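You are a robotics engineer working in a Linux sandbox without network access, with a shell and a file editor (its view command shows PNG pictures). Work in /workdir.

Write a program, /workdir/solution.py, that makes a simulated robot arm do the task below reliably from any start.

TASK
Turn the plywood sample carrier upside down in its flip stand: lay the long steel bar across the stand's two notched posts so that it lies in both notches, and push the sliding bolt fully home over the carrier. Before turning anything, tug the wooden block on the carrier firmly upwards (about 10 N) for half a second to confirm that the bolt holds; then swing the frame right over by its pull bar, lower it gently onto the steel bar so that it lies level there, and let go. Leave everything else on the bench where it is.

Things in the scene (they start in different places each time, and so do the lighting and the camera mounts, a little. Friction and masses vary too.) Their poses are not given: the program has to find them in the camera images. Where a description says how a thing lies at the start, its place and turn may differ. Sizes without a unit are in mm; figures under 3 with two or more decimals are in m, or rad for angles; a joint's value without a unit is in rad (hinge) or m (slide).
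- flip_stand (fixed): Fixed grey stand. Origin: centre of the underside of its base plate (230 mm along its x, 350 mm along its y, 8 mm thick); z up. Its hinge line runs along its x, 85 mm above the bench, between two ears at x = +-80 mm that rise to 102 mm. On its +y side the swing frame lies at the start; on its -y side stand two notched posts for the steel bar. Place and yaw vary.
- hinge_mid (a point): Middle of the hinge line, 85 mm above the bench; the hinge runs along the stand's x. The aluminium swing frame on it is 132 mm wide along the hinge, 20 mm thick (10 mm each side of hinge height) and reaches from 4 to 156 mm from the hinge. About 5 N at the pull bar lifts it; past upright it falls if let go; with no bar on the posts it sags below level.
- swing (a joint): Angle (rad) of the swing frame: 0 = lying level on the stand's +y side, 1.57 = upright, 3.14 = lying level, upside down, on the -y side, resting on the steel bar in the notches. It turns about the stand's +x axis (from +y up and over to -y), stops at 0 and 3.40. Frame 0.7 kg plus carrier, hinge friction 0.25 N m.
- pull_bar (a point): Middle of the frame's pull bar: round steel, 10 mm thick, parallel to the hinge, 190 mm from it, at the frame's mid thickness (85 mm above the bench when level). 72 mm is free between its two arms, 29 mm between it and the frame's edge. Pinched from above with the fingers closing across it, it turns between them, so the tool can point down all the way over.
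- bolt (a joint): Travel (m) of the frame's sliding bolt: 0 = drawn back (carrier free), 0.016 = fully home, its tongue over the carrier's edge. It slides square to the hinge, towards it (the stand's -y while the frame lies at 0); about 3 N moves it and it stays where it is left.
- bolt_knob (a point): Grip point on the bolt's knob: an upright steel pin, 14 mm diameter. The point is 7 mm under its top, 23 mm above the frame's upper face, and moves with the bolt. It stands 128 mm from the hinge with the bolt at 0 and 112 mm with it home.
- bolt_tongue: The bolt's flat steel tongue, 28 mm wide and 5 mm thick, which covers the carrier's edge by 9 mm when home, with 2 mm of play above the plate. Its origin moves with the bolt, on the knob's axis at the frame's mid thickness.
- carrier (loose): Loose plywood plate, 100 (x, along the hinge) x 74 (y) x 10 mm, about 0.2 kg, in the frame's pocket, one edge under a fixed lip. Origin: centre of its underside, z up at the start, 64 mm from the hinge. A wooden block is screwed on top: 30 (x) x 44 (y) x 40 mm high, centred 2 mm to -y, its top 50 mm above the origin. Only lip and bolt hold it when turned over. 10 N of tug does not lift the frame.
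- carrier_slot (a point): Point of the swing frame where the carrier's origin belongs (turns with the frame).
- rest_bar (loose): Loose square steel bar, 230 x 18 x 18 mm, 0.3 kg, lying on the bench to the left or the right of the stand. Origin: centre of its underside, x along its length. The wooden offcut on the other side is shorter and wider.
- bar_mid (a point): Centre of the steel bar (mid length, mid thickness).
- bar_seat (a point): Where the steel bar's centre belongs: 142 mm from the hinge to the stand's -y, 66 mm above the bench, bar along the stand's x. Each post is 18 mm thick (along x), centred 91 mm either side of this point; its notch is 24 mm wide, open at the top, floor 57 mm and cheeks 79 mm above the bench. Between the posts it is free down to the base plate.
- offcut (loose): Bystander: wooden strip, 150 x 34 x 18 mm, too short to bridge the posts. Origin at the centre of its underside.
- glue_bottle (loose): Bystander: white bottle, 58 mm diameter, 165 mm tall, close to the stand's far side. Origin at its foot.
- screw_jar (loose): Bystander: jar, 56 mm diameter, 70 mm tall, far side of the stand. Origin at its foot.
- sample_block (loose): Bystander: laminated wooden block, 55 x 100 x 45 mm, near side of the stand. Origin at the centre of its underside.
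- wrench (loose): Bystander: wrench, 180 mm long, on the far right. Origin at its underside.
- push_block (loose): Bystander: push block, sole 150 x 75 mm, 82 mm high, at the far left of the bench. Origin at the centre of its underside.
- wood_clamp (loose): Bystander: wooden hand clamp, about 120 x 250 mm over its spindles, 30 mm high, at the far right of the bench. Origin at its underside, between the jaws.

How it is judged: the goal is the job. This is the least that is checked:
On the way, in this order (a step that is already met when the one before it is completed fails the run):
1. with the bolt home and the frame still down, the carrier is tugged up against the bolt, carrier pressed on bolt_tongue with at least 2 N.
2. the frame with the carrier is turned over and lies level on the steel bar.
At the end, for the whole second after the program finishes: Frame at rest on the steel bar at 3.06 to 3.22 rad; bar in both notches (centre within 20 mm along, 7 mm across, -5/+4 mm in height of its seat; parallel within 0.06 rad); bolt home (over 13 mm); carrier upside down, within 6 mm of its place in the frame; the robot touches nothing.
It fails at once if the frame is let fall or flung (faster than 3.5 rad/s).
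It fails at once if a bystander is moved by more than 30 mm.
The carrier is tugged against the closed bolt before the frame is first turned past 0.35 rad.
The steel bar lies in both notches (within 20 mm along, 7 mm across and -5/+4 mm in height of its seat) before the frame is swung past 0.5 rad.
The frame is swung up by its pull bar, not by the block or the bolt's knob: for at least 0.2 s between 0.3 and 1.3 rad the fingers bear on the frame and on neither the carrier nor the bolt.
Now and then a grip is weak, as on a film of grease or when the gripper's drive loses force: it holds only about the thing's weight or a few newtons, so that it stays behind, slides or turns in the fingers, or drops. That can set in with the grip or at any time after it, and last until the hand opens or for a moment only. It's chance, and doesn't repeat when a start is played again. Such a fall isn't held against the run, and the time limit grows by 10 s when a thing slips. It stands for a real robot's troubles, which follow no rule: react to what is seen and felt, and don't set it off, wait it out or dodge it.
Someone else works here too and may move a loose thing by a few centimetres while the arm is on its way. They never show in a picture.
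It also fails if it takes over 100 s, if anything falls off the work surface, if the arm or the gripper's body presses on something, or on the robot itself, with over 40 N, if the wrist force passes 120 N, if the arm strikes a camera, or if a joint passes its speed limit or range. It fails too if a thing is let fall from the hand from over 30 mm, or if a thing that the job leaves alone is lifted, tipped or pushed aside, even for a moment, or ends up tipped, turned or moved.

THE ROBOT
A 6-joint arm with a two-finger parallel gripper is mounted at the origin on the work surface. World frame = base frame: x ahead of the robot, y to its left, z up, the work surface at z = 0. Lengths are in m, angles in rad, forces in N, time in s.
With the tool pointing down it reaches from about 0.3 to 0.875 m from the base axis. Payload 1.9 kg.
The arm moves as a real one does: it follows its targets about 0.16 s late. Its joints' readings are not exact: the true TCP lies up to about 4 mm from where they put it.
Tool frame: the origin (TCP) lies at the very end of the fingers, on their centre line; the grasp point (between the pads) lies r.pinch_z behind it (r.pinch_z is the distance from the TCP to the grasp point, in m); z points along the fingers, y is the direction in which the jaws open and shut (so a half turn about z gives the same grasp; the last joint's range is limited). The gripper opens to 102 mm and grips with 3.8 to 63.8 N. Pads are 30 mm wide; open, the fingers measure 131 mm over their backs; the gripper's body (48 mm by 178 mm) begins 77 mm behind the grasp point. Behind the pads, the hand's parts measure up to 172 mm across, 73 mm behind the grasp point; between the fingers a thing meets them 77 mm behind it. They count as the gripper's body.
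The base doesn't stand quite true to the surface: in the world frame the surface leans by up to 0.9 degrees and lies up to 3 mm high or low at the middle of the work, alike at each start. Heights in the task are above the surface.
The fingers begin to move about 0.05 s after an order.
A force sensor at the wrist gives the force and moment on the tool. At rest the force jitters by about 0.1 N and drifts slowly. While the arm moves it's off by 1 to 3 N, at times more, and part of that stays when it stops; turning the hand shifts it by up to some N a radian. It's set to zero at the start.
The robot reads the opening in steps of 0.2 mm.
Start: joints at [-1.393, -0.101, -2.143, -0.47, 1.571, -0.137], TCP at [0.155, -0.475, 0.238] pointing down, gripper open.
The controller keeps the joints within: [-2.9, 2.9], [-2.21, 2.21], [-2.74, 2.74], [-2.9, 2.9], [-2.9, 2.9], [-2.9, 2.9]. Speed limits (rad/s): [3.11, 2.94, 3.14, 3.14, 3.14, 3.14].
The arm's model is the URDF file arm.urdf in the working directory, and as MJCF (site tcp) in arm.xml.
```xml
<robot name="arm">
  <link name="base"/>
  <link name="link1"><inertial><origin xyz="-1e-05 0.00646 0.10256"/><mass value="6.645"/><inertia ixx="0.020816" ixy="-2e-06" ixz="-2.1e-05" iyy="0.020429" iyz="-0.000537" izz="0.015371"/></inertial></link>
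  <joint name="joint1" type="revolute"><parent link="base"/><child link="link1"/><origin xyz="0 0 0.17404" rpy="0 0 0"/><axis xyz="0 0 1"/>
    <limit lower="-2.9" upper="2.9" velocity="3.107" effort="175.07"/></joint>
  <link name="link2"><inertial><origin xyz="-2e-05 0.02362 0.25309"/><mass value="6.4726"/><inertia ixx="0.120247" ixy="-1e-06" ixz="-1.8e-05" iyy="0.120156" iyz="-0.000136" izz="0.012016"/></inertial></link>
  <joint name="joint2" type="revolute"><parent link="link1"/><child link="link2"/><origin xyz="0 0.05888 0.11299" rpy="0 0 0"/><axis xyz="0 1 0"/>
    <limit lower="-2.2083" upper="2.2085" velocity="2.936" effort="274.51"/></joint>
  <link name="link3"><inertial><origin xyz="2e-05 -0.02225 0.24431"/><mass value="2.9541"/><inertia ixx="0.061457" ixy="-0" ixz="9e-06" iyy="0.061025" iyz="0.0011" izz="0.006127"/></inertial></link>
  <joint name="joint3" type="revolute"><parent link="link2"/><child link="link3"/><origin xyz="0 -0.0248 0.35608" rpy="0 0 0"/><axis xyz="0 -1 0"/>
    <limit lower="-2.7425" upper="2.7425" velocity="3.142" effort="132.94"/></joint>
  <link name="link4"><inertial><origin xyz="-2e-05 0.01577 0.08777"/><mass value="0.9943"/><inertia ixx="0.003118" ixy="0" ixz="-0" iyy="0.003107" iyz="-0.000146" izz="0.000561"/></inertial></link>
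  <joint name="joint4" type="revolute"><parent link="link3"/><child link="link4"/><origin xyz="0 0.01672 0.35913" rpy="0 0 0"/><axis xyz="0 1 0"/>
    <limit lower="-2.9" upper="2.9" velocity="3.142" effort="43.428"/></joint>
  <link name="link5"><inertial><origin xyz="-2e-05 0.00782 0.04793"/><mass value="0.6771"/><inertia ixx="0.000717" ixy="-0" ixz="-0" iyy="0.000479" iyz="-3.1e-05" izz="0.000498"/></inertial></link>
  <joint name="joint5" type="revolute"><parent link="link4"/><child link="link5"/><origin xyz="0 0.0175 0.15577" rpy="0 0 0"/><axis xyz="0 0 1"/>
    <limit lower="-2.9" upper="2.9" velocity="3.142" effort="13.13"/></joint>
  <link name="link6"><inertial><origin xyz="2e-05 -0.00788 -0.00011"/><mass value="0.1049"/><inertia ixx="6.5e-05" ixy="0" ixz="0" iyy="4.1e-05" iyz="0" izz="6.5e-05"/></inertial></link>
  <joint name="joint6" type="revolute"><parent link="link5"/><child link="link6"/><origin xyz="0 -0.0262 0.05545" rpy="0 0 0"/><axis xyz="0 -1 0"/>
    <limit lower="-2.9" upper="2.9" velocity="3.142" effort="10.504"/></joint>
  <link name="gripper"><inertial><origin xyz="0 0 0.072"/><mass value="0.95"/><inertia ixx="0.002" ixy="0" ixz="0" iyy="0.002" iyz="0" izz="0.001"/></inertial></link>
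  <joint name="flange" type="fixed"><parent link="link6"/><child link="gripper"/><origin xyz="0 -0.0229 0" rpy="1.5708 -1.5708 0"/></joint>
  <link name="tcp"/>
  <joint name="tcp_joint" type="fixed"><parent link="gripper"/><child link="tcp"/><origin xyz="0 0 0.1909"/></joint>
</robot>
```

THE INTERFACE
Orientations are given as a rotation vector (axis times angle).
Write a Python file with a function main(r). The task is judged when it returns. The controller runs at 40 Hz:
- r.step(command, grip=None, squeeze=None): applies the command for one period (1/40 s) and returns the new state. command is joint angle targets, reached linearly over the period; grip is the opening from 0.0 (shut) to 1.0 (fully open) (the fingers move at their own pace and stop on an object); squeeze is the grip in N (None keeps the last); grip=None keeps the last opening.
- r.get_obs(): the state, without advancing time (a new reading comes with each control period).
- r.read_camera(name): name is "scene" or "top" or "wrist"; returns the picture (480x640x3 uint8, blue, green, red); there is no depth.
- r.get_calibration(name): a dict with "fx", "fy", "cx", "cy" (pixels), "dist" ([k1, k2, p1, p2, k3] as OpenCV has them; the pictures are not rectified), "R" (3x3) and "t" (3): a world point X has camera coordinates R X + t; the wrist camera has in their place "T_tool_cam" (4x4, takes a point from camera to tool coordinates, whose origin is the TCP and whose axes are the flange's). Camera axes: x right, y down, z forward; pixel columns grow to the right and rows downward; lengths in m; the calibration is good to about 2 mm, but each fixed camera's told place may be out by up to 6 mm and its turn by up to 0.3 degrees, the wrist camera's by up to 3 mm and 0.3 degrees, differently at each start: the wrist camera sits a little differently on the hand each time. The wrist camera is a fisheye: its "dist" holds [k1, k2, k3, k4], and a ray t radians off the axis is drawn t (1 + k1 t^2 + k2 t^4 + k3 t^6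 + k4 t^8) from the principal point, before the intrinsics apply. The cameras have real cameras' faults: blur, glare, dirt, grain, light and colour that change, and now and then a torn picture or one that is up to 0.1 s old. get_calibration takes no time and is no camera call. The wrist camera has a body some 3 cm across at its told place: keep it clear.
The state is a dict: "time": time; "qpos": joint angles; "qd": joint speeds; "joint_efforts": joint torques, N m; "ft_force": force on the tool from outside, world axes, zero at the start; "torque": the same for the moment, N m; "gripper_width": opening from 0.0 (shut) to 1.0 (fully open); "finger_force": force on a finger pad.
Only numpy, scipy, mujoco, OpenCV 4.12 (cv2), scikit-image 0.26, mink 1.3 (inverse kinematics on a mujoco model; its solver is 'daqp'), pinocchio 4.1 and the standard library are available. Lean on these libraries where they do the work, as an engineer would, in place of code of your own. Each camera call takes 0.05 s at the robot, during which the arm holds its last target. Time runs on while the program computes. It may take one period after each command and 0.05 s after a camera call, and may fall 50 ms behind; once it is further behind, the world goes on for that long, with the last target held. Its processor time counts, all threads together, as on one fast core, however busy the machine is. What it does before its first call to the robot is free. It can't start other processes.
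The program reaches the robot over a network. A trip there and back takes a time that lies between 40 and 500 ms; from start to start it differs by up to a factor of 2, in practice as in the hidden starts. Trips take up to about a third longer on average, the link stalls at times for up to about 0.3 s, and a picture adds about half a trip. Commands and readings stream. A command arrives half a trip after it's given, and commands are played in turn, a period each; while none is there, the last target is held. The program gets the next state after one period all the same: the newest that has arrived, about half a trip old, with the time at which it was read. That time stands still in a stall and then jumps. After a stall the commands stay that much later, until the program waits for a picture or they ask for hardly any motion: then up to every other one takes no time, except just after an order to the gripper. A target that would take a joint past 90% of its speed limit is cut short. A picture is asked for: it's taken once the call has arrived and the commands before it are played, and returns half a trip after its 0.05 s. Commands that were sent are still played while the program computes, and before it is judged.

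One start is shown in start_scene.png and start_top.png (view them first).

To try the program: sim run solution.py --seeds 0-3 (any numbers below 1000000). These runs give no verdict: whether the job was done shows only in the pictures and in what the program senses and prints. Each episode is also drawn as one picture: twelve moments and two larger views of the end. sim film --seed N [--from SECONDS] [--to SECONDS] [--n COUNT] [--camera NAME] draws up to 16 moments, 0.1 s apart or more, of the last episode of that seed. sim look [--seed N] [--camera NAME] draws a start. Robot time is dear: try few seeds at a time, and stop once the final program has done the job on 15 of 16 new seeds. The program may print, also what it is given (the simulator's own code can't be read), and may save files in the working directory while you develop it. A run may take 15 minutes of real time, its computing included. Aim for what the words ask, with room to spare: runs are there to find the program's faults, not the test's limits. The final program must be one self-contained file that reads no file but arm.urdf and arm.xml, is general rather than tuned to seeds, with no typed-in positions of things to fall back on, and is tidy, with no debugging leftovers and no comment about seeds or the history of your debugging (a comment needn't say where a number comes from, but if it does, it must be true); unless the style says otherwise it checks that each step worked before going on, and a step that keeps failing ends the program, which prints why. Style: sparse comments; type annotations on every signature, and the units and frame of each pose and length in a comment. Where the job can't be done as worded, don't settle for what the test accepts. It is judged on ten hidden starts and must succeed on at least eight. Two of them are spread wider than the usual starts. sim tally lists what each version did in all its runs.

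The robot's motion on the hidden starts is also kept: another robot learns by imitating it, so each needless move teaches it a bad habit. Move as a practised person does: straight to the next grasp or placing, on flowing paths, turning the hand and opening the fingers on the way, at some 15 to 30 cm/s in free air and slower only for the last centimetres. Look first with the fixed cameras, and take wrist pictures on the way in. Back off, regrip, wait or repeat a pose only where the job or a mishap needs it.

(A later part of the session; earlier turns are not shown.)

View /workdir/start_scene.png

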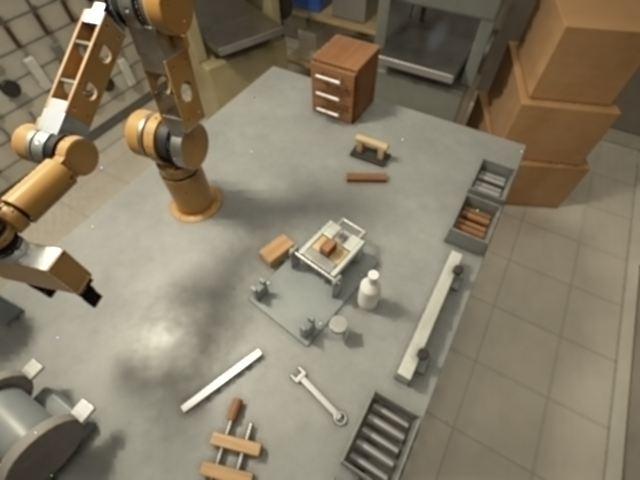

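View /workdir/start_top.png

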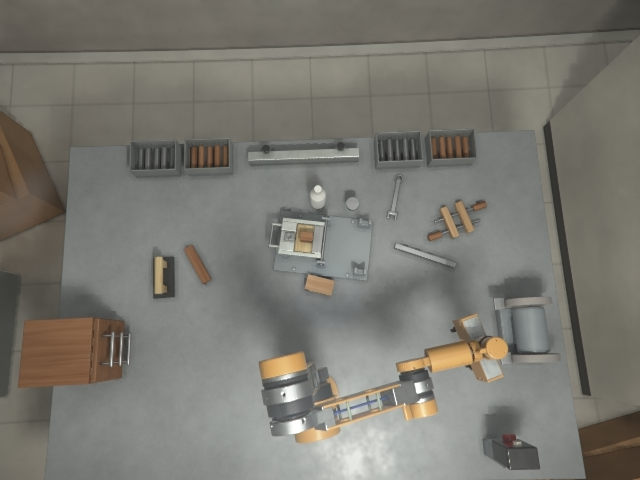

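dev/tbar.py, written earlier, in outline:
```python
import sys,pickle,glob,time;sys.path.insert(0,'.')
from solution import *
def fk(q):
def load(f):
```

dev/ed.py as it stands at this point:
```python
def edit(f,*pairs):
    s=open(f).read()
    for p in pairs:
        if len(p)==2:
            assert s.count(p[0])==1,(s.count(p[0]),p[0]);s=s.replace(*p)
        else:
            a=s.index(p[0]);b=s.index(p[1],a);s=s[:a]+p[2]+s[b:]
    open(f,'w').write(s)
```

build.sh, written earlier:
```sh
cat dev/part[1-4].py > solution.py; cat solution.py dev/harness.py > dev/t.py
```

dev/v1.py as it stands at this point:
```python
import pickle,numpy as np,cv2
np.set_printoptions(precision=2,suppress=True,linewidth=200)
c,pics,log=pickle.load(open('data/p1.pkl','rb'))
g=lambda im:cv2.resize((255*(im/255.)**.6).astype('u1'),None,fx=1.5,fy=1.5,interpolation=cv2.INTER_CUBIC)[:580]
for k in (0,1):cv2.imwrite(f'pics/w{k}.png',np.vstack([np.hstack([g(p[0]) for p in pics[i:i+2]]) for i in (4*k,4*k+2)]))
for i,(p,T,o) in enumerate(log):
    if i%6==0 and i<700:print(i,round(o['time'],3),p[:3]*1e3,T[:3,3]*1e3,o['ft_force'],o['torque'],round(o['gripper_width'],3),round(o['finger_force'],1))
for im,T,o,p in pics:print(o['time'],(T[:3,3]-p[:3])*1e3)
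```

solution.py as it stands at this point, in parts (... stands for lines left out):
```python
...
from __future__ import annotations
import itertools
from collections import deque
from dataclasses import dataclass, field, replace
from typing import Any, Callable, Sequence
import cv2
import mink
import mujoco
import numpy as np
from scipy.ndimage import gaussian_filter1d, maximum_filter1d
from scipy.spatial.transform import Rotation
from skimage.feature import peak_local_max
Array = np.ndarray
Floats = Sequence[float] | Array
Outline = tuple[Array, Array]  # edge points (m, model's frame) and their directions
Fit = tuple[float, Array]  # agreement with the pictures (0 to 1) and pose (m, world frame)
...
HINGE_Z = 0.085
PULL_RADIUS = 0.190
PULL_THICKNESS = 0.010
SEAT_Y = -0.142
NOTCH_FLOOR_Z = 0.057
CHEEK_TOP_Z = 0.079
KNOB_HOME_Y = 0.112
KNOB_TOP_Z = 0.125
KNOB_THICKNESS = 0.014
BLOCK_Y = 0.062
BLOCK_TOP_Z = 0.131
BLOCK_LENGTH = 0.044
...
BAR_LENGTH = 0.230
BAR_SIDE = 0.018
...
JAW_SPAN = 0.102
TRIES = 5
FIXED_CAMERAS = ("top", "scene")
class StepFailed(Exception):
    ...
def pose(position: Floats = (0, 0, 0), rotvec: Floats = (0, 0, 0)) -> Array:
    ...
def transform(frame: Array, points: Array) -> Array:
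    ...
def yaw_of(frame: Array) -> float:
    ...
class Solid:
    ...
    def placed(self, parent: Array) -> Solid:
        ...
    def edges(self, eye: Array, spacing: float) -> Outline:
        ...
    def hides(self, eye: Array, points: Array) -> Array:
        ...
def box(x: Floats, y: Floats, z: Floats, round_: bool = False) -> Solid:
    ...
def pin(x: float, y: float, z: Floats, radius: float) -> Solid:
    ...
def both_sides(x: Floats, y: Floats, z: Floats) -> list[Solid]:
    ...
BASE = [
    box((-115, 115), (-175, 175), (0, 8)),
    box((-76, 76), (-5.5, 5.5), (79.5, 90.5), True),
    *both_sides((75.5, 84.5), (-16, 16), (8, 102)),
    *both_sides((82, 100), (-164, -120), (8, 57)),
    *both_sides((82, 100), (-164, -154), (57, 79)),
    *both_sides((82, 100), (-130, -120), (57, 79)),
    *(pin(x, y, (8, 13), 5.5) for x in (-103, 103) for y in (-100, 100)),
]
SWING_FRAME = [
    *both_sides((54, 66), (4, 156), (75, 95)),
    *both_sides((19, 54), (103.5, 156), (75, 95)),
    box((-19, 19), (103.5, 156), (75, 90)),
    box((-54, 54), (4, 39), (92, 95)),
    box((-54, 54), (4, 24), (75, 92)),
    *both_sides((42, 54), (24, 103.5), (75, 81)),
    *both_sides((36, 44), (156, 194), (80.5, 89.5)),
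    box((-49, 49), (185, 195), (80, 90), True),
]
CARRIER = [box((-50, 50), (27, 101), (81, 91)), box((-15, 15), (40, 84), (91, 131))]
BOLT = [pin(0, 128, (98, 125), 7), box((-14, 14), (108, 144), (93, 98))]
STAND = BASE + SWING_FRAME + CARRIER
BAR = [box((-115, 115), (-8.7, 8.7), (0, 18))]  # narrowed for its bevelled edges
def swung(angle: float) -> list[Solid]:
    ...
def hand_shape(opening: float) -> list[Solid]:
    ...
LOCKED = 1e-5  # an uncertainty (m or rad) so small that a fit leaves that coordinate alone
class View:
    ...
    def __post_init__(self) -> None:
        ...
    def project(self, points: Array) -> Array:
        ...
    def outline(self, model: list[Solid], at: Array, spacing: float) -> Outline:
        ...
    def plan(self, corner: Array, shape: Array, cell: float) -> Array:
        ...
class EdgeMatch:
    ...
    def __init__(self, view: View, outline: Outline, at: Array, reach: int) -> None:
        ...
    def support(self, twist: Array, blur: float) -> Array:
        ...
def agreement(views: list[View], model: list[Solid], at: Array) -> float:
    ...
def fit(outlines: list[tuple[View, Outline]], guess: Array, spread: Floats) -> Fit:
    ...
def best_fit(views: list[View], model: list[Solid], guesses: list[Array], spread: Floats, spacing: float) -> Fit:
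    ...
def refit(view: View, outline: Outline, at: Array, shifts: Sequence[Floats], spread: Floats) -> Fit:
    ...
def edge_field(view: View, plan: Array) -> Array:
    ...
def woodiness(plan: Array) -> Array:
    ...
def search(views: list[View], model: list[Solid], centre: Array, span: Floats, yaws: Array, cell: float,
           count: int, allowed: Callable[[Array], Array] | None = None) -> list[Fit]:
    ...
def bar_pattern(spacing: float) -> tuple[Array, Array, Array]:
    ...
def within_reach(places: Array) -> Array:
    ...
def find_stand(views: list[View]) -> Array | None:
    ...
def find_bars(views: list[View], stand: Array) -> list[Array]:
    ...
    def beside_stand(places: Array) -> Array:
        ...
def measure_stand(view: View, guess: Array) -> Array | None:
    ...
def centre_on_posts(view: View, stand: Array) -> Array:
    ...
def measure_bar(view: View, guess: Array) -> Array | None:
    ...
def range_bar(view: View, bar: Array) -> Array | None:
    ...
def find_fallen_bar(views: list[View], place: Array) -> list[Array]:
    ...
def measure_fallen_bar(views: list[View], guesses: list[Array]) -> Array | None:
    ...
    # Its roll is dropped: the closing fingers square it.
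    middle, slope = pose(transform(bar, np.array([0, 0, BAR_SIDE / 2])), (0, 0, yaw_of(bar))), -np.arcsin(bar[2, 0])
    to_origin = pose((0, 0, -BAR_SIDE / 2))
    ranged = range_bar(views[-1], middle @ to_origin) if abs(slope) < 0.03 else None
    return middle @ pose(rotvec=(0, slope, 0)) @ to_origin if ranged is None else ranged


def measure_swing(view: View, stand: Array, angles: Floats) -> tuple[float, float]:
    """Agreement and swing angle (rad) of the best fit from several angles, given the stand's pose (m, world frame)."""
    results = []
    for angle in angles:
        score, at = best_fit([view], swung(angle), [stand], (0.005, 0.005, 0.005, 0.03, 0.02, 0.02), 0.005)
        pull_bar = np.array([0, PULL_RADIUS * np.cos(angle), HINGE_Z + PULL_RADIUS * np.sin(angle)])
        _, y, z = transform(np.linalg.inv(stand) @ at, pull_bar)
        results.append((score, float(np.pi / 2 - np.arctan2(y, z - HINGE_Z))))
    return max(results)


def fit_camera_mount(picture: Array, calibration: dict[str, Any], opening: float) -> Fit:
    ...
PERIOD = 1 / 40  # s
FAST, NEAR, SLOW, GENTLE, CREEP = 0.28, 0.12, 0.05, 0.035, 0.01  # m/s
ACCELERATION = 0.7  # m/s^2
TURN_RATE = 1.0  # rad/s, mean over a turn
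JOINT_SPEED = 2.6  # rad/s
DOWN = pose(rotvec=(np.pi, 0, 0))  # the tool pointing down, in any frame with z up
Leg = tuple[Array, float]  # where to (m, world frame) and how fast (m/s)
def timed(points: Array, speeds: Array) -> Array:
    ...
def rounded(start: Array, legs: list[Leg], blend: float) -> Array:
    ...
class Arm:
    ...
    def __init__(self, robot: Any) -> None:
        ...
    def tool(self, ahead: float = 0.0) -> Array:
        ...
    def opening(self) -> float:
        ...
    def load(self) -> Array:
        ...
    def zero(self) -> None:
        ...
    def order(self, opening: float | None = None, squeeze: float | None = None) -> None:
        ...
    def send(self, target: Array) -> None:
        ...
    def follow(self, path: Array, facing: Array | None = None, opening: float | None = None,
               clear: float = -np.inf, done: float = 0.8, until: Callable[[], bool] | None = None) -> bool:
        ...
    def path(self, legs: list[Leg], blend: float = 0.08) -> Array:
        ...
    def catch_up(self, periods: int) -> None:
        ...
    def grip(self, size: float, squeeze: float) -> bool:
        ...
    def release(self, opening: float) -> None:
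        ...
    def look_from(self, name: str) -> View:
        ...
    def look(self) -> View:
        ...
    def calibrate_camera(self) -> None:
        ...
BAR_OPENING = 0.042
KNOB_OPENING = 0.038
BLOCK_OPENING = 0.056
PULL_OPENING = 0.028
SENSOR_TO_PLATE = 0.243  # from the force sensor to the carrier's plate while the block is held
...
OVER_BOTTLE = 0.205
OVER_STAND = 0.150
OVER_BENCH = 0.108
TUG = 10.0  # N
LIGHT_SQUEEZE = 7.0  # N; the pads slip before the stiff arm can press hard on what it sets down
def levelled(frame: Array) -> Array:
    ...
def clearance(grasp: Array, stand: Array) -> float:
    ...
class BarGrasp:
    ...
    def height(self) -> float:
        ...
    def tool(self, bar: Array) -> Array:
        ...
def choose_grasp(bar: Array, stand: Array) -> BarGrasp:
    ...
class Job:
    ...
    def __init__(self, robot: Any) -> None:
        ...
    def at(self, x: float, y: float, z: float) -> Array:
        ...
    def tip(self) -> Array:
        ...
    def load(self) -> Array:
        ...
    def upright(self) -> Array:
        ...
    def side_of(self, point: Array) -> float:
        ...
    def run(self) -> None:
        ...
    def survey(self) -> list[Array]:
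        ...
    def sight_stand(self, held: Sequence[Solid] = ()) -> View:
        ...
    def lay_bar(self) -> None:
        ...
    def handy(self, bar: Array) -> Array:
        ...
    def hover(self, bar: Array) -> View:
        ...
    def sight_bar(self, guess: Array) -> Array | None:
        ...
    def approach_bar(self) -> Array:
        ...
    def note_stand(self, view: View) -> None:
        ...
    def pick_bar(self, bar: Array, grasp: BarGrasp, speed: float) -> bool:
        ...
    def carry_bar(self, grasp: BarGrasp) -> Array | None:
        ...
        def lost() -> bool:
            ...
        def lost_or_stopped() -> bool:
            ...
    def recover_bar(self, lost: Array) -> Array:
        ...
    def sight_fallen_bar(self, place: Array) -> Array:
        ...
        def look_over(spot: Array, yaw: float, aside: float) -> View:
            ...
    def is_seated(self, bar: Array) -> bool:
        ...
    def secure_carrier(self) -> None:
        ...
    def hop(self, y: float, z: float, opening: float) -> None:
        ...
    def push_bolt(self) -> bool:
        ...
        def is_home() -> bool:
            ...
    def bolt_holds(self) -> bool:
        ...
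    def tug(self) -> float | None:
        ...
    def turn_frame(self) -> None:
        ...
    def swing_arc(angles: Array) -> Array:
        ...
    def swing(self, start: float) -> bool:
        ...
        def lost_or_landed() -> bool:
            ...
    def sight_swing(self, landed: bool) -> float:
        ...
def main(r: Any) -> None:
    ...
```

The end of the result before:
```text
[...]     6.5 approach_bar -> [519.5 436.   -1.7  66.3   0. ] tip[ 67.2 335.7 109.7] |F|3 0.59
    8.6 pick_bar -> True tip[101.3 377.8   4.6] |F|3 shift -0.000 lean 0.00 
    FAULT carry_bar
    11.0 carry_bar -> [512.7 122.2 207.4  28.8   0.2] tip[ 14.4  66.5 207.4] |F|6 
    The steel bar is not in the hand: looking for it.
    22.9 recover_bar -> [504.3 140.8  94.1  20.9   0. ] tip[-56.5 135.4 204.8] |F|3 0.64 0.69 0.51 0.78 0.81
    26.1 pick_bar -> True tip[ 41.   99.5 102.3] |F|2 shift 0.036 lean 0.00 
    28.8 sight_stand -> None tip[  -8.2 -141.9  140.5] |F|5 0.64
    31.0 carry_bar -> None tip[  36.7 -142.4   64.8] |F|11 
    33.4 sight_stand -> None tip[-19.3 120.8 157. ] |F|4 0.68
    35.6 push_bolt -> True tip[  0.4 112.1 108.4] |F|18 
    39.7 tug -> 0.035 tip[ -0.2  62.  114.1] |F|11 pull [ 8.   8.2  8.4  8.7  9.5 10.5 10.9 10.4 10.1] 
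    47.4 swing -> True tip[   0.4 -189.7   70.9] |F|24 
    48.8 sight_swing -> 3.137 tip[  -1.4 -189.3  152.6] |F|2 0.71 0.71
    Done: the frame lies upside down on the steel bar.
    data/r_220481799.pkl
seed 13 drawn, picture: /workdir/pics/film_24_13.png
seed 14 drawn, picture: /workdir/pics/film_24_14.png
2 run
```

```bash
cd /workdir; cat > dev/bench3.py <<'E'
import sys;sys.path.insert(0,'dev')
from tbar import *
import solution
cv2.setNumThreads(1);rng=np.random.default_rng(0);sc=[]
rf=solution.refit
def spy(*a):
    r=rf(*a);sc.append(r[0]);return r
for f in sorted(glob.glob('data/r_*'))[3:]:
  solution.refit=rf;V=load(f)[0];solution.refit=spy
  for v in V[:2]:
    if v.tool[2,3]>.118 or np.linalg.norm(v.blockers[1].frame[:3,3]-v.blockers[3].frame[:3,3])<.04:continue
    g=pose((*transform(v.tool,np.array([.055,0,0]))[:2],0),(0,0,yaw_of(v.tool)));R=[];sc.clear()
    for k in range(10):
        b0=measure_bar(v,g@pose((*rng.uniform(-.03,.03,2),0),(0,0,rng.uniform(-.2,.2))));b=None if b0 is None else range_bar(v,b0)
        if b is not None:R.append(np.r_[b[:3,3]*1e3,np.degrees(yaw_of(b))])
    print(f[7:16],len(R),np.ptp(R,axis=0) if R else '','score %.2f..%.2f'%(min(sc),max(sc)))
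E
OMP_NUM_THREADS=1 python3 dev/bench3.py
```

```text
218500986 10 [0.05 0.04 0.   0.  ] score 0.94..0.94
218574849 10 [0.02 0.01 0.   0.  ] score 0.87..0.87
218984299 10 [0.03 0.07 0.   0.02] score 0.79..0.79
218985454 10 [0.01 0.01 0.   0.01] score 0.72..0.73
219024937 10 [0.14 0.48 0.   0.05] score 0.91..0.91
219233547 10 [0.01 0.02 0.   0.  ] score 0.97..0.97
219283507 10 [0.22 0.35 0.   0.04] score 0.92..0.92
219399933 10 [0.01 0.02 0.   0.  ] score 0.95..0.95
219463587 10 [0.02 0.05 0.   0.  ] score 0.93..0.93
219845532 10 [0.05 0.44 0.   0.05] score 0.70..0.81
219847712 10 [0.16 0.2  0.   0.02] score 0.84..0.84
219883472 10 [0.52 0.27 0.58 0.07] score 0.78..0.79
219896208 10 [0.17 0.27 0.58 0.01] score 0.86..0.86
219936774 10 [0.01 0.01 0.   0.  ] score 0.96..0.96
219972019 10 [0.01 0.   0.   0.  ] score 0.92..0.92
220109525 10 [0.02 0.05 0.58 0.01] score 0.94..0.94
220109525 10 [0.03 0.06 0.   0.  ] score 0.75..0.75
220149171 10 [0.17 0.28 0.58 0.  ] score 0.83..0.83
220149171 10 [0.07 0.11 0.58 0.01] score 0.90..0.90
220481799 10 [0.2  0.32 0.58 0.07] score 0.84..0.94
220485465 0  score 0.79..0.80
220485465 10 [0.02 0.06 0.   0.06] score 0.91..0.92
```

```bash
cd /workdir; wc -l solution.py; awk 'length>120{print FILENAME": "FNR}' solution.py; python3 - <<'E'
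import ast,re
s=open('solution.py').read();t=ast.parse(s)
for n in ast.walk(t):
    if isinstance(n,ast.FunctionDef):
        if n.returns is None or any(a.annotation is None and a.arg!='self' for a in n.args.args):print('unannotated',n.name)
names={n.name for n in ast.walk(t) if isinstance(n,(ast.FunctionDef,ast.ClassDef))}|set(re.findall(r'\b[A-Z][A-Z_]{2,}\b',s))|{a.name for n in ast.walk(t) if isinstance(n,(ast.Import,ast.ImportFrom)) for a in n.names}
print([n for n in names if len(re.findall(r'\b'+n+r'\b',s))<2])
E
sed -n '/-- the job/,$p' solution.py
```

```text
1164 solution.py
['annotations', 'TM_CCORR', '__post_init__', 'numpy', 'main']
# ---------------------------------------------------------------- the job

# Lengths in m, tool frame.
BAR_OPENING = 0.042
KNOB_OPENING = 0.038
BLOCK_OPENING = 0.056
PULL_OPENING = 0.028
SENSOR_TO_PLATE = 0.243  # from the force sensor to the carrier's plate while the block is held
# Heights of the TCP in m, world frame.
OVER_BOTTLE = 0.205
OVER_STAND = 0.150
OVER_BENCH = 0.108

TUG = 10.0  # N
LIGHT_SQUEEZE = 7.0  # N; the pads slip before the stiff arm can press hard on what it sets down


def levelled(frame: Array) -> Array:
    """A pose (m, world frame) without its tilt."""
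    return pose(frame[:3, 3], (0, 0, yaw_of(frame)))


def clearance(grasp: Array, stand: Array) -> float:
    """Gap (m) between the open hand at the tool pose `grasp` and the stand (poses in m, world frame)."""
    points = np.vstack([solid.edges(np.array([1.0, 0, 1]), 0.008)[0] for solid in STAND + BOLT])
    points = transform(np.linalg.inv(grasp) @ stand, points)
    return min((abs(points - solid.frame[:3, 3]) - solid.half).max(1).min() for solid in hand_shape(BAR_OPENING))


@dataclass
class BarGrasp:
    """How the hand takes the bar."""

    shift: float = 0.0  # m along the bar's x
    lean: float = 0.0  # rad about the bar's x

    def height(self) -> float:
        """The TCP's height, m, bar frame; a leaning hand stays higher, to keep its lower finger off the bench."""
        return 0.006 + 0.02 * abs(self.lean)

    def tool(self, bar: Array) -> Array:
        """Tool pose for a pose of the bar (both m, world frame)."""
        return bar @ pose((self.shift, 0, self.height()), (self.lean, 0, 0)) @ DOWN


def choose_grasp(bar: Array, stand: Array) -> BarGrasp:
    """The plainest grasp that keeps the hand off the stand (poses in m, world frame)."""
    grasps = [BarGrasp(shift, lean) for shift in np.linspace(-0.054, 0.054, 7) for lean in np.linspace(-0.2, 0.2, 5)]
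    grasps.sort(key=lambda grasp: abs(grasp.shift) + 0.2 * abs(grasp.lean))
    for wanted in (0.008, 0.004, 0.0):
        for grasp in grasps:
            if clearance(grasp.tool(bar), stand) > wanted:
                return grasp
    raise StepFailed("the steel bar lies where the hand cannot get at it")


class Job:
    """The task's steps, each checked and retried."""

    def __init__(self, robot: Any) -> None:
        self.arm = Arm(robot)
        self.stand = np.eye(4)  # pose, m, world frame; set by `survey` and refined by the wrist pictures
        self.first_views: list[View] = []

    def at(self, x: float, y: float, z: float) -> Array:
        """A point (m) taken from the stand frame to the world frame."""
        return transform(self.stand, np.array([x, y, z]))

    def tip(self) -> Array:
        """Measured TCP, m, stand frame."""
        return transform(np.linalg.inv(self.stand), self.arm.tool()[:3, 3])

    def load(self) -> Array:
        """Force (N) and moment (N m) on the tool, stand frame."""
        return (self.arm.load().reshape(2, 3) @ self.stand[:3, :3]).ravel()

    def upright(self) -> Array:
        """A tool pose (world frame) that points down, with the jaws square to the hinge."""
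        return levelled(self.stand) @ DOWN

    def side_of(self, point: Array) -> float:
        """The y (m, stand frame) of a point (m, world frame)."""
        return float(transform(np.linalg.inv(self.stand), point)[1])

    def run(self) -> None:
        self.arm.calibrate_camera()
        self.lay_bar()
        self.secure_carrier()
        self.turn_frame()

    def survey(self) -> list[Array]:
        """Find the stand with the fixed cameras; returns the likely poses of the bar (m, world frame)."""
        for _ in range(TRIES):
            views = [self.arm.look_from(name) for name in FIXED_CAMERAS]
            stand = find_stand(views)
            if stand is not None and (bars := find_bars(views, stand)):
                self.stand, self.first_views = stand, views
                return bars
        raise StepFailed("the fixed cameras do not show the stand and the steel bar")

    def sight_stand(self, held: Sequence[Solid] = ()) -> View:
        """Refine the stand's pose with the wrist camera; `held` (tool frame) hides part of it."""
        for _ in range(TRIES):
            view = self.arm.look()
            view.blockers += [solid.placed(self.arm.target) for solid in held]
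            stand = measure_stand(view, self.stand)
            if stand is not None:
                self.stand = stand
                return view
        raise StepFailed("the wrist camera does not show the stand")

    # The steel bar

    def lay_bar(self) -> None:
        bar, speed = self.approach_bar(), SLOW
        for _ in range(TRIES):
            grasp = choose_grasp(bar, self.stand)
            lost = self.carry_bar(grasp) if self.pick_bar(bar, grasp, speed) else grasp.tool(bar)
            if lost is None:
                return
            print("The steel bar is not in the hand: looking for it.")
            bar, speed = self.recover_bar(lost), 2 * CREEP
            if self.is_seated(bar):
                return
        raise StepFailed("the steel bar could not be brought to the notches")

    def handy(self, bar: Array) -> Array:
        """The bar's pose (m, world frame) without roll, and the way round that needs the least turning."""
        now, goal = yaw_of(self.arm.target), yaw_of(self.stand)
        flips = min((-1, 0, 1), key=lambda n: abs(yaw_of(bar) + n * np.pi - np.array([now, goal])) @ (0.5, 1))
        slope = -np.arcsin(bar[2, 0]) * (-1 if flips else 1)
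        return pose(bar[:3, 3], (0, 0, yaw_of(bar) + flips * np.pi)) @ pose(rotvec=(0, slope, 0))

    def hover(self, bar: Array) -> View:
        """Go over the bar (pose in m, world frame), to where the wrist camera sees both its ends, and look."""
        start, goal = self.arm.target[:3, 3], transform(bar, np.array([-0.055, 0, OVER_BENCH]))
        legs = [(goal, FAST)]
        sides = self.side_of(start), self.side_of(goal)
        if min(sides) < 0.2 and max(sides) > -0.15:
            legs.insert(0, (np.r_[goal[:2], OVER_BOTTLE], FAST))
            middle = (start + goal)[:2] / 2
            middle *= max(1, 0.42 / np.linalg.norm(middle))  # bows away from the robot's own base
            legs.insert(0, (np.r_[middle, OVER_BOTTLE + 0.015], FAST))
        self.arm.follow(self.arm.path(legs, 0.25), bar @ DOWN, JAW_SPAN)
        return self.arm.look()

    def sight_bar(self, guess: Array) -> Array | None:
        """Go over a rough pose of the bar on the bench; returns its pose as seen from there (m, world frame)."""
        guess = self.handy(guess)
        view = self.hover(guess)
        for tries_left in (2, 1, 0):
            rough = measure_bar(view, guess)
            if rough is not None and (bar := range_bar(view, rough)) is not None:
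                if clearance(BarGrasp().tool(bar), self.stand) < 0.03:
                    self.note_stand(view)
                return bar
            if rough is not None:
                guess = rough
            if tries_left:
                view = self.arm.look() if rough is None else self.hover(guess)
        return None

    def approach_bar(self) -> Array:
        """Find the bar and bring the hand over it; returns the bar's pose (m, world frame)."""
        for guess in self.survey()[:3]:
            bar = self.sight_bar(guess)
            if bar is not None:
                return bar
            self.arm.follow(self.arm.path([(np.r_[self.arm.target[:2, 3], OVER_BOTTLE], FAST)]))
        raise StepFailed("the wrist camera does not show the steel bar")

    def note_stand(self, view: View) -> None:
        """Refine the stand's pose if the wrist picture happens to show it."""
        stand = measure_stand(view, self.stand)
        if stand is not None:
            self.stand = stand

    def pick_bar(self, bar: Array, grasp: BarGrasp, speed: float) -> bool:
        """Close the fingers on the bar (pose in m, world frame), taking the last 10 mm at `speed` (m/s)."""
        arm, tool = self.arm, grasp.tool(bar)
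        arm.zero()
        legs = [(transform(tool, np.array([0, 0, z])), pace) for z, pace in ((-0.065, FAST), (-0.01, NEAR), (0, speed))]
        if arm.follow(arm.path(legs), tool, BAR_OPENING, done=0.5, until=lambda: arm.load()[2] > 8):
            touch = arm.tool()[:3, 3]
            arm.follow(arm.path([(touch + (0, 0, 0.003), NEAR)]))
            if touch[2] > tool[2, 3] + 0.005:
                return False
        return arm.grip(BAR_SIDE, 25 + 500 * abs(grasp.shift))

    def carry_bar(self, grasp: BarGrasp) -> Array | None:
        """Lay the held bar in the notches, or return the tool pose (m, world frame) at which it was lost."""
        arm = self.arm
        start, last_held = arm.target[:3, 3], arm.target
        rest = NOTCH_FLOOR_Z + grasp.height()  # TCP, m, stand frame

        def lost() -> bool:
            nonlocal last_held
            if abs(arm.opening() - BAR_SIDE) < 0.003:
                last_held = arm.tool()
            return arm.opening() < BAR_SIDE - 0.003

        def lost_or_stopped() -> bool:
            if arm.target[2, 3] < self.at(grasp.shift, SEAT_Y, rest + 0.010)[2]:
                arm.order(squeeze=LIGHT_SQUEEZE)
            return lost() or self.load()[2] > (3 if self.tip()[2] < rest + 0.007 else 7)

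        height = OVER_BOTTLE if self.side_of(start) > -0.2 else OVER_STAND
        # From a little short of the seat the camera sees the far post past the bar's end.
        above = self.at(grasp.shift - 0.045, SEAT_Y, CHEEK_TOP_Z + 0.06)
        legs = [(np.r_[start[:2], height], FAST), (above, FAST)]
        if height == OVER_BOTTLE:
            legs.insert(1, (np.r_[above[:2], height], FAST))
        for _ in range(TRIES):
            if arm.follow(arm.path(legs), self.upright(), clear=height - 0.06, until=lost):
                return last_held
            held = box((-118, 118), (-11, 11), (-1, 19)).placed(np.linalg.inv(BarGrasp(grasp.shift).tool(np.eye(4))))
            view = self.sight_stand([held])
            self.stand = centre_on_posts(view, self.stand)
            if lost():
                return last_held
            arm.zero()
            legs = [(self.at(grasp.shift, SEAT_Y, rest + rise), speed)
                    for rise, speed in ((0.046, NEAR), (0.03, NEAR), (0.003, GENTLE), (-0.011, CREEP))]
            stopped = arm.follow(arm.path(legs, 0.006), self.upright(), done=0.2, until=lost_or_stopped)
            if lost() or not stopped:
                return last_held
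            if self.tip()[2] < rest + 0.013:
                arm.release(KNOB_OPENING)
                return None
            print("The steel bar met the top of a post: aiming again.")
            arm.order(squeeze=30)
            legs = [(above, NEAR)]
        raise StepFailed("the steel bar does not go into the notches")

    def recover_bar(self, lost: Array) -> Array:
        """The bar's pose after it left the hand at the tool pose `lost` (both m, world frame)."""
        place = lost[:3, 3]
        self.arm.order(BAR_OPENING)
        if abs(self.side_of(place)) > 0.23:
            bar = self.sight_bar(pose((*place[:2], 0), (0, 0, yaw_of(lost))))
            if bar is not None:
                return bar
        return self.sight_fallen_bar(place)

    def sight_fallen_bar(self, place: Array) -> Array:
        """The pose of the bar, however it lies after a fall at a place (both m, world frame)."""
        arm = self.arm

        def look_over(spot: Array, yaw: float, aside: float) -> View:
            """Look down on a spot (m, world frame) with a heading (rad), from `aside` m to its left."""
            facing = pose((*spot[:2], OVER_BOTTLE), (0, 0, yaw))
            goal = transform(facing, np.array([-0.06, aside, 0]))
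            goal[:2] *= np.clip(1, *np.divide((0.3, 0.8), np.linalg.norm(goal[:2])))
            rise = [(np.r_[arm.target[:2, 3], OVER_BOTTLE], FAST)] if arm.target[2, 3] < OVER_BOTTLE - 0.02 else []
            arm.follow(arm.path([*rise, (goal, FAST)]), facing @ DOWN, JAW_SPAN, OVER_STAND)
            return arm.look()

        for attempt in range(2):
            views = [look_over(place, yaw_of(arm.target), 0.12 * attempt)]
            self.note_stand(views[0])
            for name, first in zip(FIXED_CAMERAS, self.first_views):
                # The stand ties each fixed camera's place to the wrist camera's.
                starts = [self.stand @ pose((x, y, 0)) for x in (-0.008, 0.008) for y in (-0.008, 0.008)]
                seen = best_fit([first], STAND, starts, (0.02, 0.02, *[LOCKED] * 4), 0.008)[1]
                first.camera = self.stand @ np.linalg.inv(seen) @ first.camera
                views.append(replace(arm.look_from(name), camera=first.camera, earlier=first))
            if guesses := find_fallen_bar(views, place):
                likeliest = self.handy(guesses[0])
                aside = transform(np.linalg.inv(likeliest), views[0].camera[:3, 3])[1]
                pair = [look_over(likeliest[:3, 3], yaw_of(likeliest), np.copysign(0.045, sign * aside))
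                        for sign in (1, -1)]
                if (bar := measure_fallen_bar(pair, guesses)) is not None:
                    return self.handy(bar)
        raise StepFailed("the steel bar slipped from the hand and is not to be found")

    def is_seated(self, bar: Array) -> bool:
        """Whether the bar (pose in m, world frame) lies in both notches."""
        local = np.linalg.inv(self.stand) @ bar
        offset = local[:3, 3] - (0, SEAT_Y, NOTCH_FLOOR_Z)
        return bool(np.all(abs(offset) < (0.012, 0.005, 0.006)) and np.all(abs(local[1:3, 0]) < 0.05))

    # The bolt and the tug

    def secure_carrier(self) -> None:
        arm = self.arm
        here = arm.target[:3, 3]
        legs = [(np.r_[here[:2], max(here[2], OVER_STAND + 0.01)], FAST), (self.at(-0.02, 0.122, 0.155), FAST)]
        arm.follow(arm.path(legs), self.upright(), KNOB_OPENING)
        self.sight_stand()
        for _ in range(TRIES):
            if self.push_bolt() and self.bolt_holds():
                return
            print("The bolt is not home: pushing it again.")
        raise StepFailed("the bolt does not hold the carrier")

    def hop(self, y: float, z: float, opening: float) -> None:
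        """Go over the block and down to (0, y, z) (m, stand frame), setting the fingers `opening` m apart."""
        arm = self.arm
        here = transform(np.linalg.inv(self.stand), arm.target[:3, 3])
        top = max(BLOCK_TOP_Z + 0.019, z + 0.038)
        legs = [(self.at(*here[:2], top), FAST)] if here[2] < top - 0.005 else []
        legs += [(self.at(0, y, top), FAST), (self.at(0, y, z), NEAR)]
        arm.follow(arm.path(legs, 0.014), self.upright(), opening, self.at(*here[:2], top - 0.006)[2])

    def push_bolt(self) -> bool:
        """Push the bolt by its knob; True if it was felt to stop at its home."""
        arm, z = self.arm, KNOB_TOP_Z - 0.017
        # The open fingers straddle the knob's whole travel.
        self.hop(KNOB_HOME_Y + 0.010, z, KNOB_OPENING)
        home = arm.grip(KNOB_THICKNESS, 12)

        def is_home() -> bool:
            knob = self.tip()[1] + (arm.opening() - KNOB_THICKNESS) / 2
            return knob < KNOB_HOME_Y + 0.002 and self.load()[1] > 7

        if home:
            # The wrist gives sideways, so a target past the stop makes a firm but harmless push.
            path = arm.path([(self.at(0, KNOB_HOME_Y - 0.0045, z), GENTLE)])
            home = arm.follow(np.pad(path, ((0, 50), (0, 0)), "edge"), until=is_home)
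        arm.release(KNOB_THICKNESS + 0.010)
        return home

    def bolt_holds(self) -> bool:
        """Tug the block; True if the bolt's tongue takes its share of the pull."""
        arm, z = self.arm, BLOCK_TOP_Z - 0.019
        self.hop(BLOCK_Y, z, BLOCK_OPENING)
        for _ in range(TRIES):
            bearing = self.tug() if arm.grip(BLOCK_LENGTH, 25) else None
            if bearing is not None:
                arm.follow(arm.path([(self.at(0, BLOCK_Y, z + 0.0005), SLOW)]), self.upright())
                arm.release(BLOCK_OPENING)
                return bearing > -0.010  # the lip lies at -0.023 m and beyond
            print("The block slid in the fingers: gripping it again.")
            arm.release(BLOCK_OPENING)
            arm.follow(arm.path([(self.at(0, BLOCK_Y, z), SLOW)]), self.upright())
            arm.catch_up(5)
        raise StepFailed("the block keeps sliding out of the fingers")

    def tug(self) -> float | None:
        """Pull the held block up with about TUG for half a second; None if it gives.

        Returns where the carrier bears: m along the stand's y from the block's middle.
        """
        arm = self.arm
        start = self.tip()[2]
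        # Take up the play, tipping the carrier a hair so that it meets the tongue before the fixed lip.
        raised = np.r_[arm.target[:2, 3], arm.tool()[2, 3] + 0.0023]
        arm.follow(arm.path([(raised, CREEP)]), arm.target @ pose(rotvec=(0.006, 0, 0)))
        taut, rise, since = arm.target, 0.0, arm.state["time"]
        deadline = since + 6
        while arm.state["time"] < deadline and self.tip()[2] < start + 0.006:
            pull = -self.load()[2]
            if pull < 0.9 * TUG:
                since = arm.state["time"]
            elif arm.state["time"] - since > 0.5:
                _, side, up, moment, _, _ = self.load()
                return float((moment - SENSOR_TO_PLATE * side) / up)
            # The joint servos integrate, so the target's lead over the tool sets how fast the pull grows.
            wanted = arm.tool()[2, 3] - taut[2, 3] + 0.00009 * (1.13 * TUG - pull)
            rise += 0.4 * (max(wanted, 0 if pull < TUG / 2 else -0.002) - rise)
            arm.send(pose((0, 0, rise)) @ taut)
        return None

    # The swing

    def turn_frame(self) -> None:
        arm, angle = self.arm, 0.0
        for _ in range(TRIES):
            _, y, z = self.swing_arc(np.array([angle]))[0]
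            self.hop(y, z, PULL_OPENING)
            landed = arm.grip(PULL_THICKNESS, 15) and self.swing(angle)
            if landed:
                arm.release(PULL_OPENING)
            here = arm.target[:3, 3]
            arm.follow(arm.path([(np.r_[here[:2], max(here[2] + 0.04, OVER_STAND)], FAST)]), opening=PULL_OPENING)
            angle = self.sight_swing(landed)
            if abs(angle - np.pi) < 0.07:
                return
            if angle > np.pi:
                raise StepFailed("the frame sags below level: the steel bar is not under it")
            print(f"The pull bar left the fingers and the frame stands at {angle:.2f} rad: gripping it again.")
        raise StepFailed("the frame could not be swung over")

    @staticmethod
    def swing_arc(angles: Array) -> Array:
        """The TCP (m, stand frame) while it holds the pull bar at these swing angles (rad)."""
        # The pull bar rolls a few mm towards the fingertips on the way up, and back on the way down.
        heights = HINGE_Z - 0.015 + (PULL_RADIUS + 0.004) * np.sin(angles)
        return np.c_[np.zeros_like(angles), PULL_RADIUS * np.cos(angles), heights]

    def swing(self, start: float) -> bool:
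        """Swing the held frame over from an angle (rad); True if it came to rest near level."""
        arm = self.arm
        angles = np.linspace(start, np.pi + 0.06, 800)
        speeds = np.interp(angles, np.pi - np.array([0.42, 0.14, 0.025, 0.02]), (0.2, GENTLE, GENTLE, CREEP))
        level = self.swing_arc(np.array([np.pi]))[0]

        def lost_or_landed() -> bool:
            if np.linalg.norm(arm.target[:3, 3] - self.at(*level)) < 0.006:
                arm.order(squeeze=LIGHT_SQUEEZE)
            gap, left = arm.opening() - PULL_THICKNESS, np.linalg.norm(self.tip() - level)
            if left > 0.07:
                return gap < -0.002
            return not -0.002 < gap < 0.006 or self.load()[2] > (1.5 if left < 0.012 else 12)

        stopped = arm.follow(timed(transform(self.stand, self.swing_arc(angles)), speeds), until=lost_or_landed)
        return stopped and bool(np.linalg.norm(self.tip() - level) < 0.035)

    def sight_swing(self, landed: bool) -> float:
        """The swing angle (rad) as the cameras show it."""
        for _ in range(TRIES):
            view = self.arm.look()
            score, angle = measure_swing(view, self.stand, [np.pi])
            if landed and score > 0.45:
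                return angle
            views = [view, self.arm.look_from("scene")]
            angles = sorted(np.arange(0.9, 2.3, 0.04), key=lambda a: -agreement(views, swung(a), self.stand))
            # The frame can only rest on its stop, near upright, on the steel bar or sagging.
            score, angle = measure_swing(view, self.stand, [0, *angles[:3], np.pi, 3.4])
            if score > 0.45:
                return angle if angle > 0.3 else 0.0
        raise StepFailed("the cameras do not show how the frame lies")


def main(r: Any) -> None:
    cv2.setNumThreads(1)
    try:
        Job(r).run()
    except StepFailed as reason:
        print(f"Stopped: {reason}.")
    else:
        print("Done: the frame lies upside down on the steel bar.")
```

```bash
cd /workdir; cat > dev/bench4.py <<'E'
import sys;sys.path.insert(0,'dev')
from tbar import *
def sc(v,S,d=(0,0,0)):
    v=replace(v,blockers=v.blockers+[s.placed(S) for s in STAND])
    s,b=best_fit([v],BAR,[S@pose(np.add((0,SEAT_Y,NOTCH_FLOOR_Z),d))],(.005,.002,LOCKED,LOCKED,LOCKED,.02),.003);return round(s,2),(np.linalg.inv(S)@b)[:2,3]*1e3
for f in sorted(glob.glob('data/r_*'))[2:]:
    V,log,pics,marks=load(f);ss=[(i,s) for n,i,s in marks if n=='push_bolt']
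    if not ss:continue
    v=[v for v in V if v.i<=ss[0][0]][-1];print(f[7:16],sc(v,ss[0][1]),'off:',sc(v,ss[0][1],(0,0,-.022))[0],sc(v,ss[0][1],(0,.09,0))[0])
c,pics,log=pickle.load(open('data/p1.pkl','rb'));im,T,o,p=pics[4];v=View(im,c,T@c['T_tool_cam'])
print('absent',sc(v,measure_stand(v,pose((.59,.046,0),(0,0,.1)))))
E
python3 dev/bench4.py
```

```text
218500986 (0.83, array([   2.34, -144.7 ])) off: 0.62 0.23
218574849 (0.79, array([   2.45, -143.52])) off: 0.65 0.13
218984299 (0.93, array([   0.23, -141.85])) off: 0.71 0.29
218985454 (0.84, array([   1.43, -142.74])) off: 0.68 0.31
219024937 (0.84, array([   1.72, -142.01])) off: 0.68 0.2
219283507 (0.9, array([   1.13, -143.99])) off: 0.44 0.14
219399933 (0.78, array([  -3.24, -137.91])) off: 0.62 0.27
219463587 (0.84, array([   2.95, -143.67])) off: 0.68 0.25
219845532 (0.98, array([   2.04, -142.46])) off: 0.69 0.39
219847712 (0.89, array([   1.41, -143.49])) off: 0.66 0.25
219883472 (0.88, array([   1.61, -141.59])) off: 0.69 0.16
219896208 (0.95, array([   1.33, -142.32])) off: 0.64 0.36
219936774 (0.8, array([   0.37, -143.88])) off: 0.59 0.24
219972019 (0.81, array([   1.2 , -142.62])) off: 0.61 0.17
220109525 (0.91, array([   1.38, -143.33])) off: 0.66 0.22
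220149171 (0.77, array([   2.67, -143.27])) off: 0.6 0.2
220481799 (0.88, array([   2.78, -143.96])) off: 0.68 0.25
220485465 (0.66, array([   3.16, -143.13])) off: 0.51 0.26
absent (0.27, array([   2.2 , -138.93]))
```

```bash
cd /workdir; python3 - <<'E'
import sys;sys.path.insert(0,'dev')
from ed import edit
edit('solution.py',
("def measure_swing(",'''def shows_bar_on_posts(view: View, stand: Array) -> bool:
    """Whether a wrist picture shows the bar across the posts, given the stand's pose (m, world frame)."""
    view = replace(view, blockers=view.blockers + [solid.placed(stand) for solid in STAND])
    seat = stand @ pose((0, SEAT_Y, NOTCH_FLOOR_Z))
    return best_fit([view], BAR, [seat], (0.005, 0.002, LOCKED, LOCKED, LOCKED, 0.02), 0.003)[0] > 0.45


def measure_swing('''),
("    def lay_bar(self) -> None:\n","    def lay_bar(self) -> None:\n        \"\"\"Lay the bar in the notches and go on to the bolt, from where the camera confirms it.\"\"\"\n"),
("            if lost is None:\n                return\n            print(\"The steel bar is not in the hand: looking for it.\")",
'''            if lost is None:
                view = self.approach_bolt()
                if shows_bar_on_posts(view, self.stand):
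                    return
                lost = pose(self.at(0, SEAT_Y, NOTCH_FLOOR_Z))
            print("The steel bar is neither in the hand nor known to be seated: looking for it.")'''),
("            if self.is_seated(bar):\n","            if self.is_seated(bar):\n                self.approach_bolt()\n"),
("    def secure_carrier(self) -> None:\n        arm = self.arm\n","    def approach_bolt(self) -> View:\n        arm = self.arm\n"),
("        self.sight_stand()\n        for _","        return self.sight_stand()\n\n    def secure_carrier(self) -> None:\n        for _"),
('''def levelled(frame: Array) -> Array:
    """A pose (m, world frame) without its tilt."""
    return pose(frame[:3, 3], (0, 0, yaw_of(frame)))


''',""),
("@dataclass\nclass Solid:",'''def levelled(frame: Array) -> Array:
    """A pose (m, world frame) without its tilt."""
    return pose(frame[:3, 3], (0, 0, yaw_of(frame)))


@dataclass
class Solid:'''),
)
E
sh dev/build.sh; md5sum solution.py; sim run solution.py --seeds 1000-1003
```

```text
eab332b3467da9ebd3c70b071a7440e5  solution.py
seed 1000: ran (33.29 s, 1.23 s of it while the program computed)
  peaks (forces smoothed over 0.04 s; joint_speed as a share of its limit): {'wrist_N': 22.37, 'joint_speed': 0.37}; upsets: ['rest_bar was moved 30 mm at 2.3 s']
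  printed:
    Done: the frame lies upside down on the steel bar.
seed 1001: ran (34.34 s, 1.12 s of it while the program computed)
  peaks (forces smoothed over 0.04 s; joint_speed as a share of its limit): {'wrist_N': 21.67, 'joint_speed': 0.22}; upsets: ['rest_bar was moved 31 mm at 5.6 s']
  printed:
    Done: the frame lies upside down on the steel bar.
seed 1002: ran (33.82 s, 1.06 s of it while the program computed)
  peaks (forces smoothed over 0.04 s; joint_speed as a share of its limit): {'wrist_N': 20.15, 'joint_speed': 0.3}
  printed:
    Done: the frame lies upside down on the steel bar.
seed 1003: ran (36.67 s, 1.27 s of it while the program computed)
  peaks (forces smoothed over 0.04 s; joint_speed as a share of its limit): {'wrist_N': 31.2, 'joint_speed': 0.28}; upsets: ['rest_bar was moved 34 mm at 5.4 s']
  printed:
    Done: the frame lies upside down on the steel bar.
seed 1000 drawn, picture: /workdir/pics/film_28_1000.png
seed 1001 drawn, picture: /workdir/pics/film_28_1001.png
seed 1002 drawn, picture: /workdir/pics/film_28_1002.png
seed 1003 drawn, picture: /workdir/pics/film_28_1003.png
4 run
```

View /workdir/pics/film_28_1003.png

```bash
cd /workdir; p=$(sim film --seed 1003 --from 14 --to 29 --n 16 --camera wrist | grep -o '/workdir[^ ]*png'); cp $p pics/b.png
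```

View /workdir/pics/b.png

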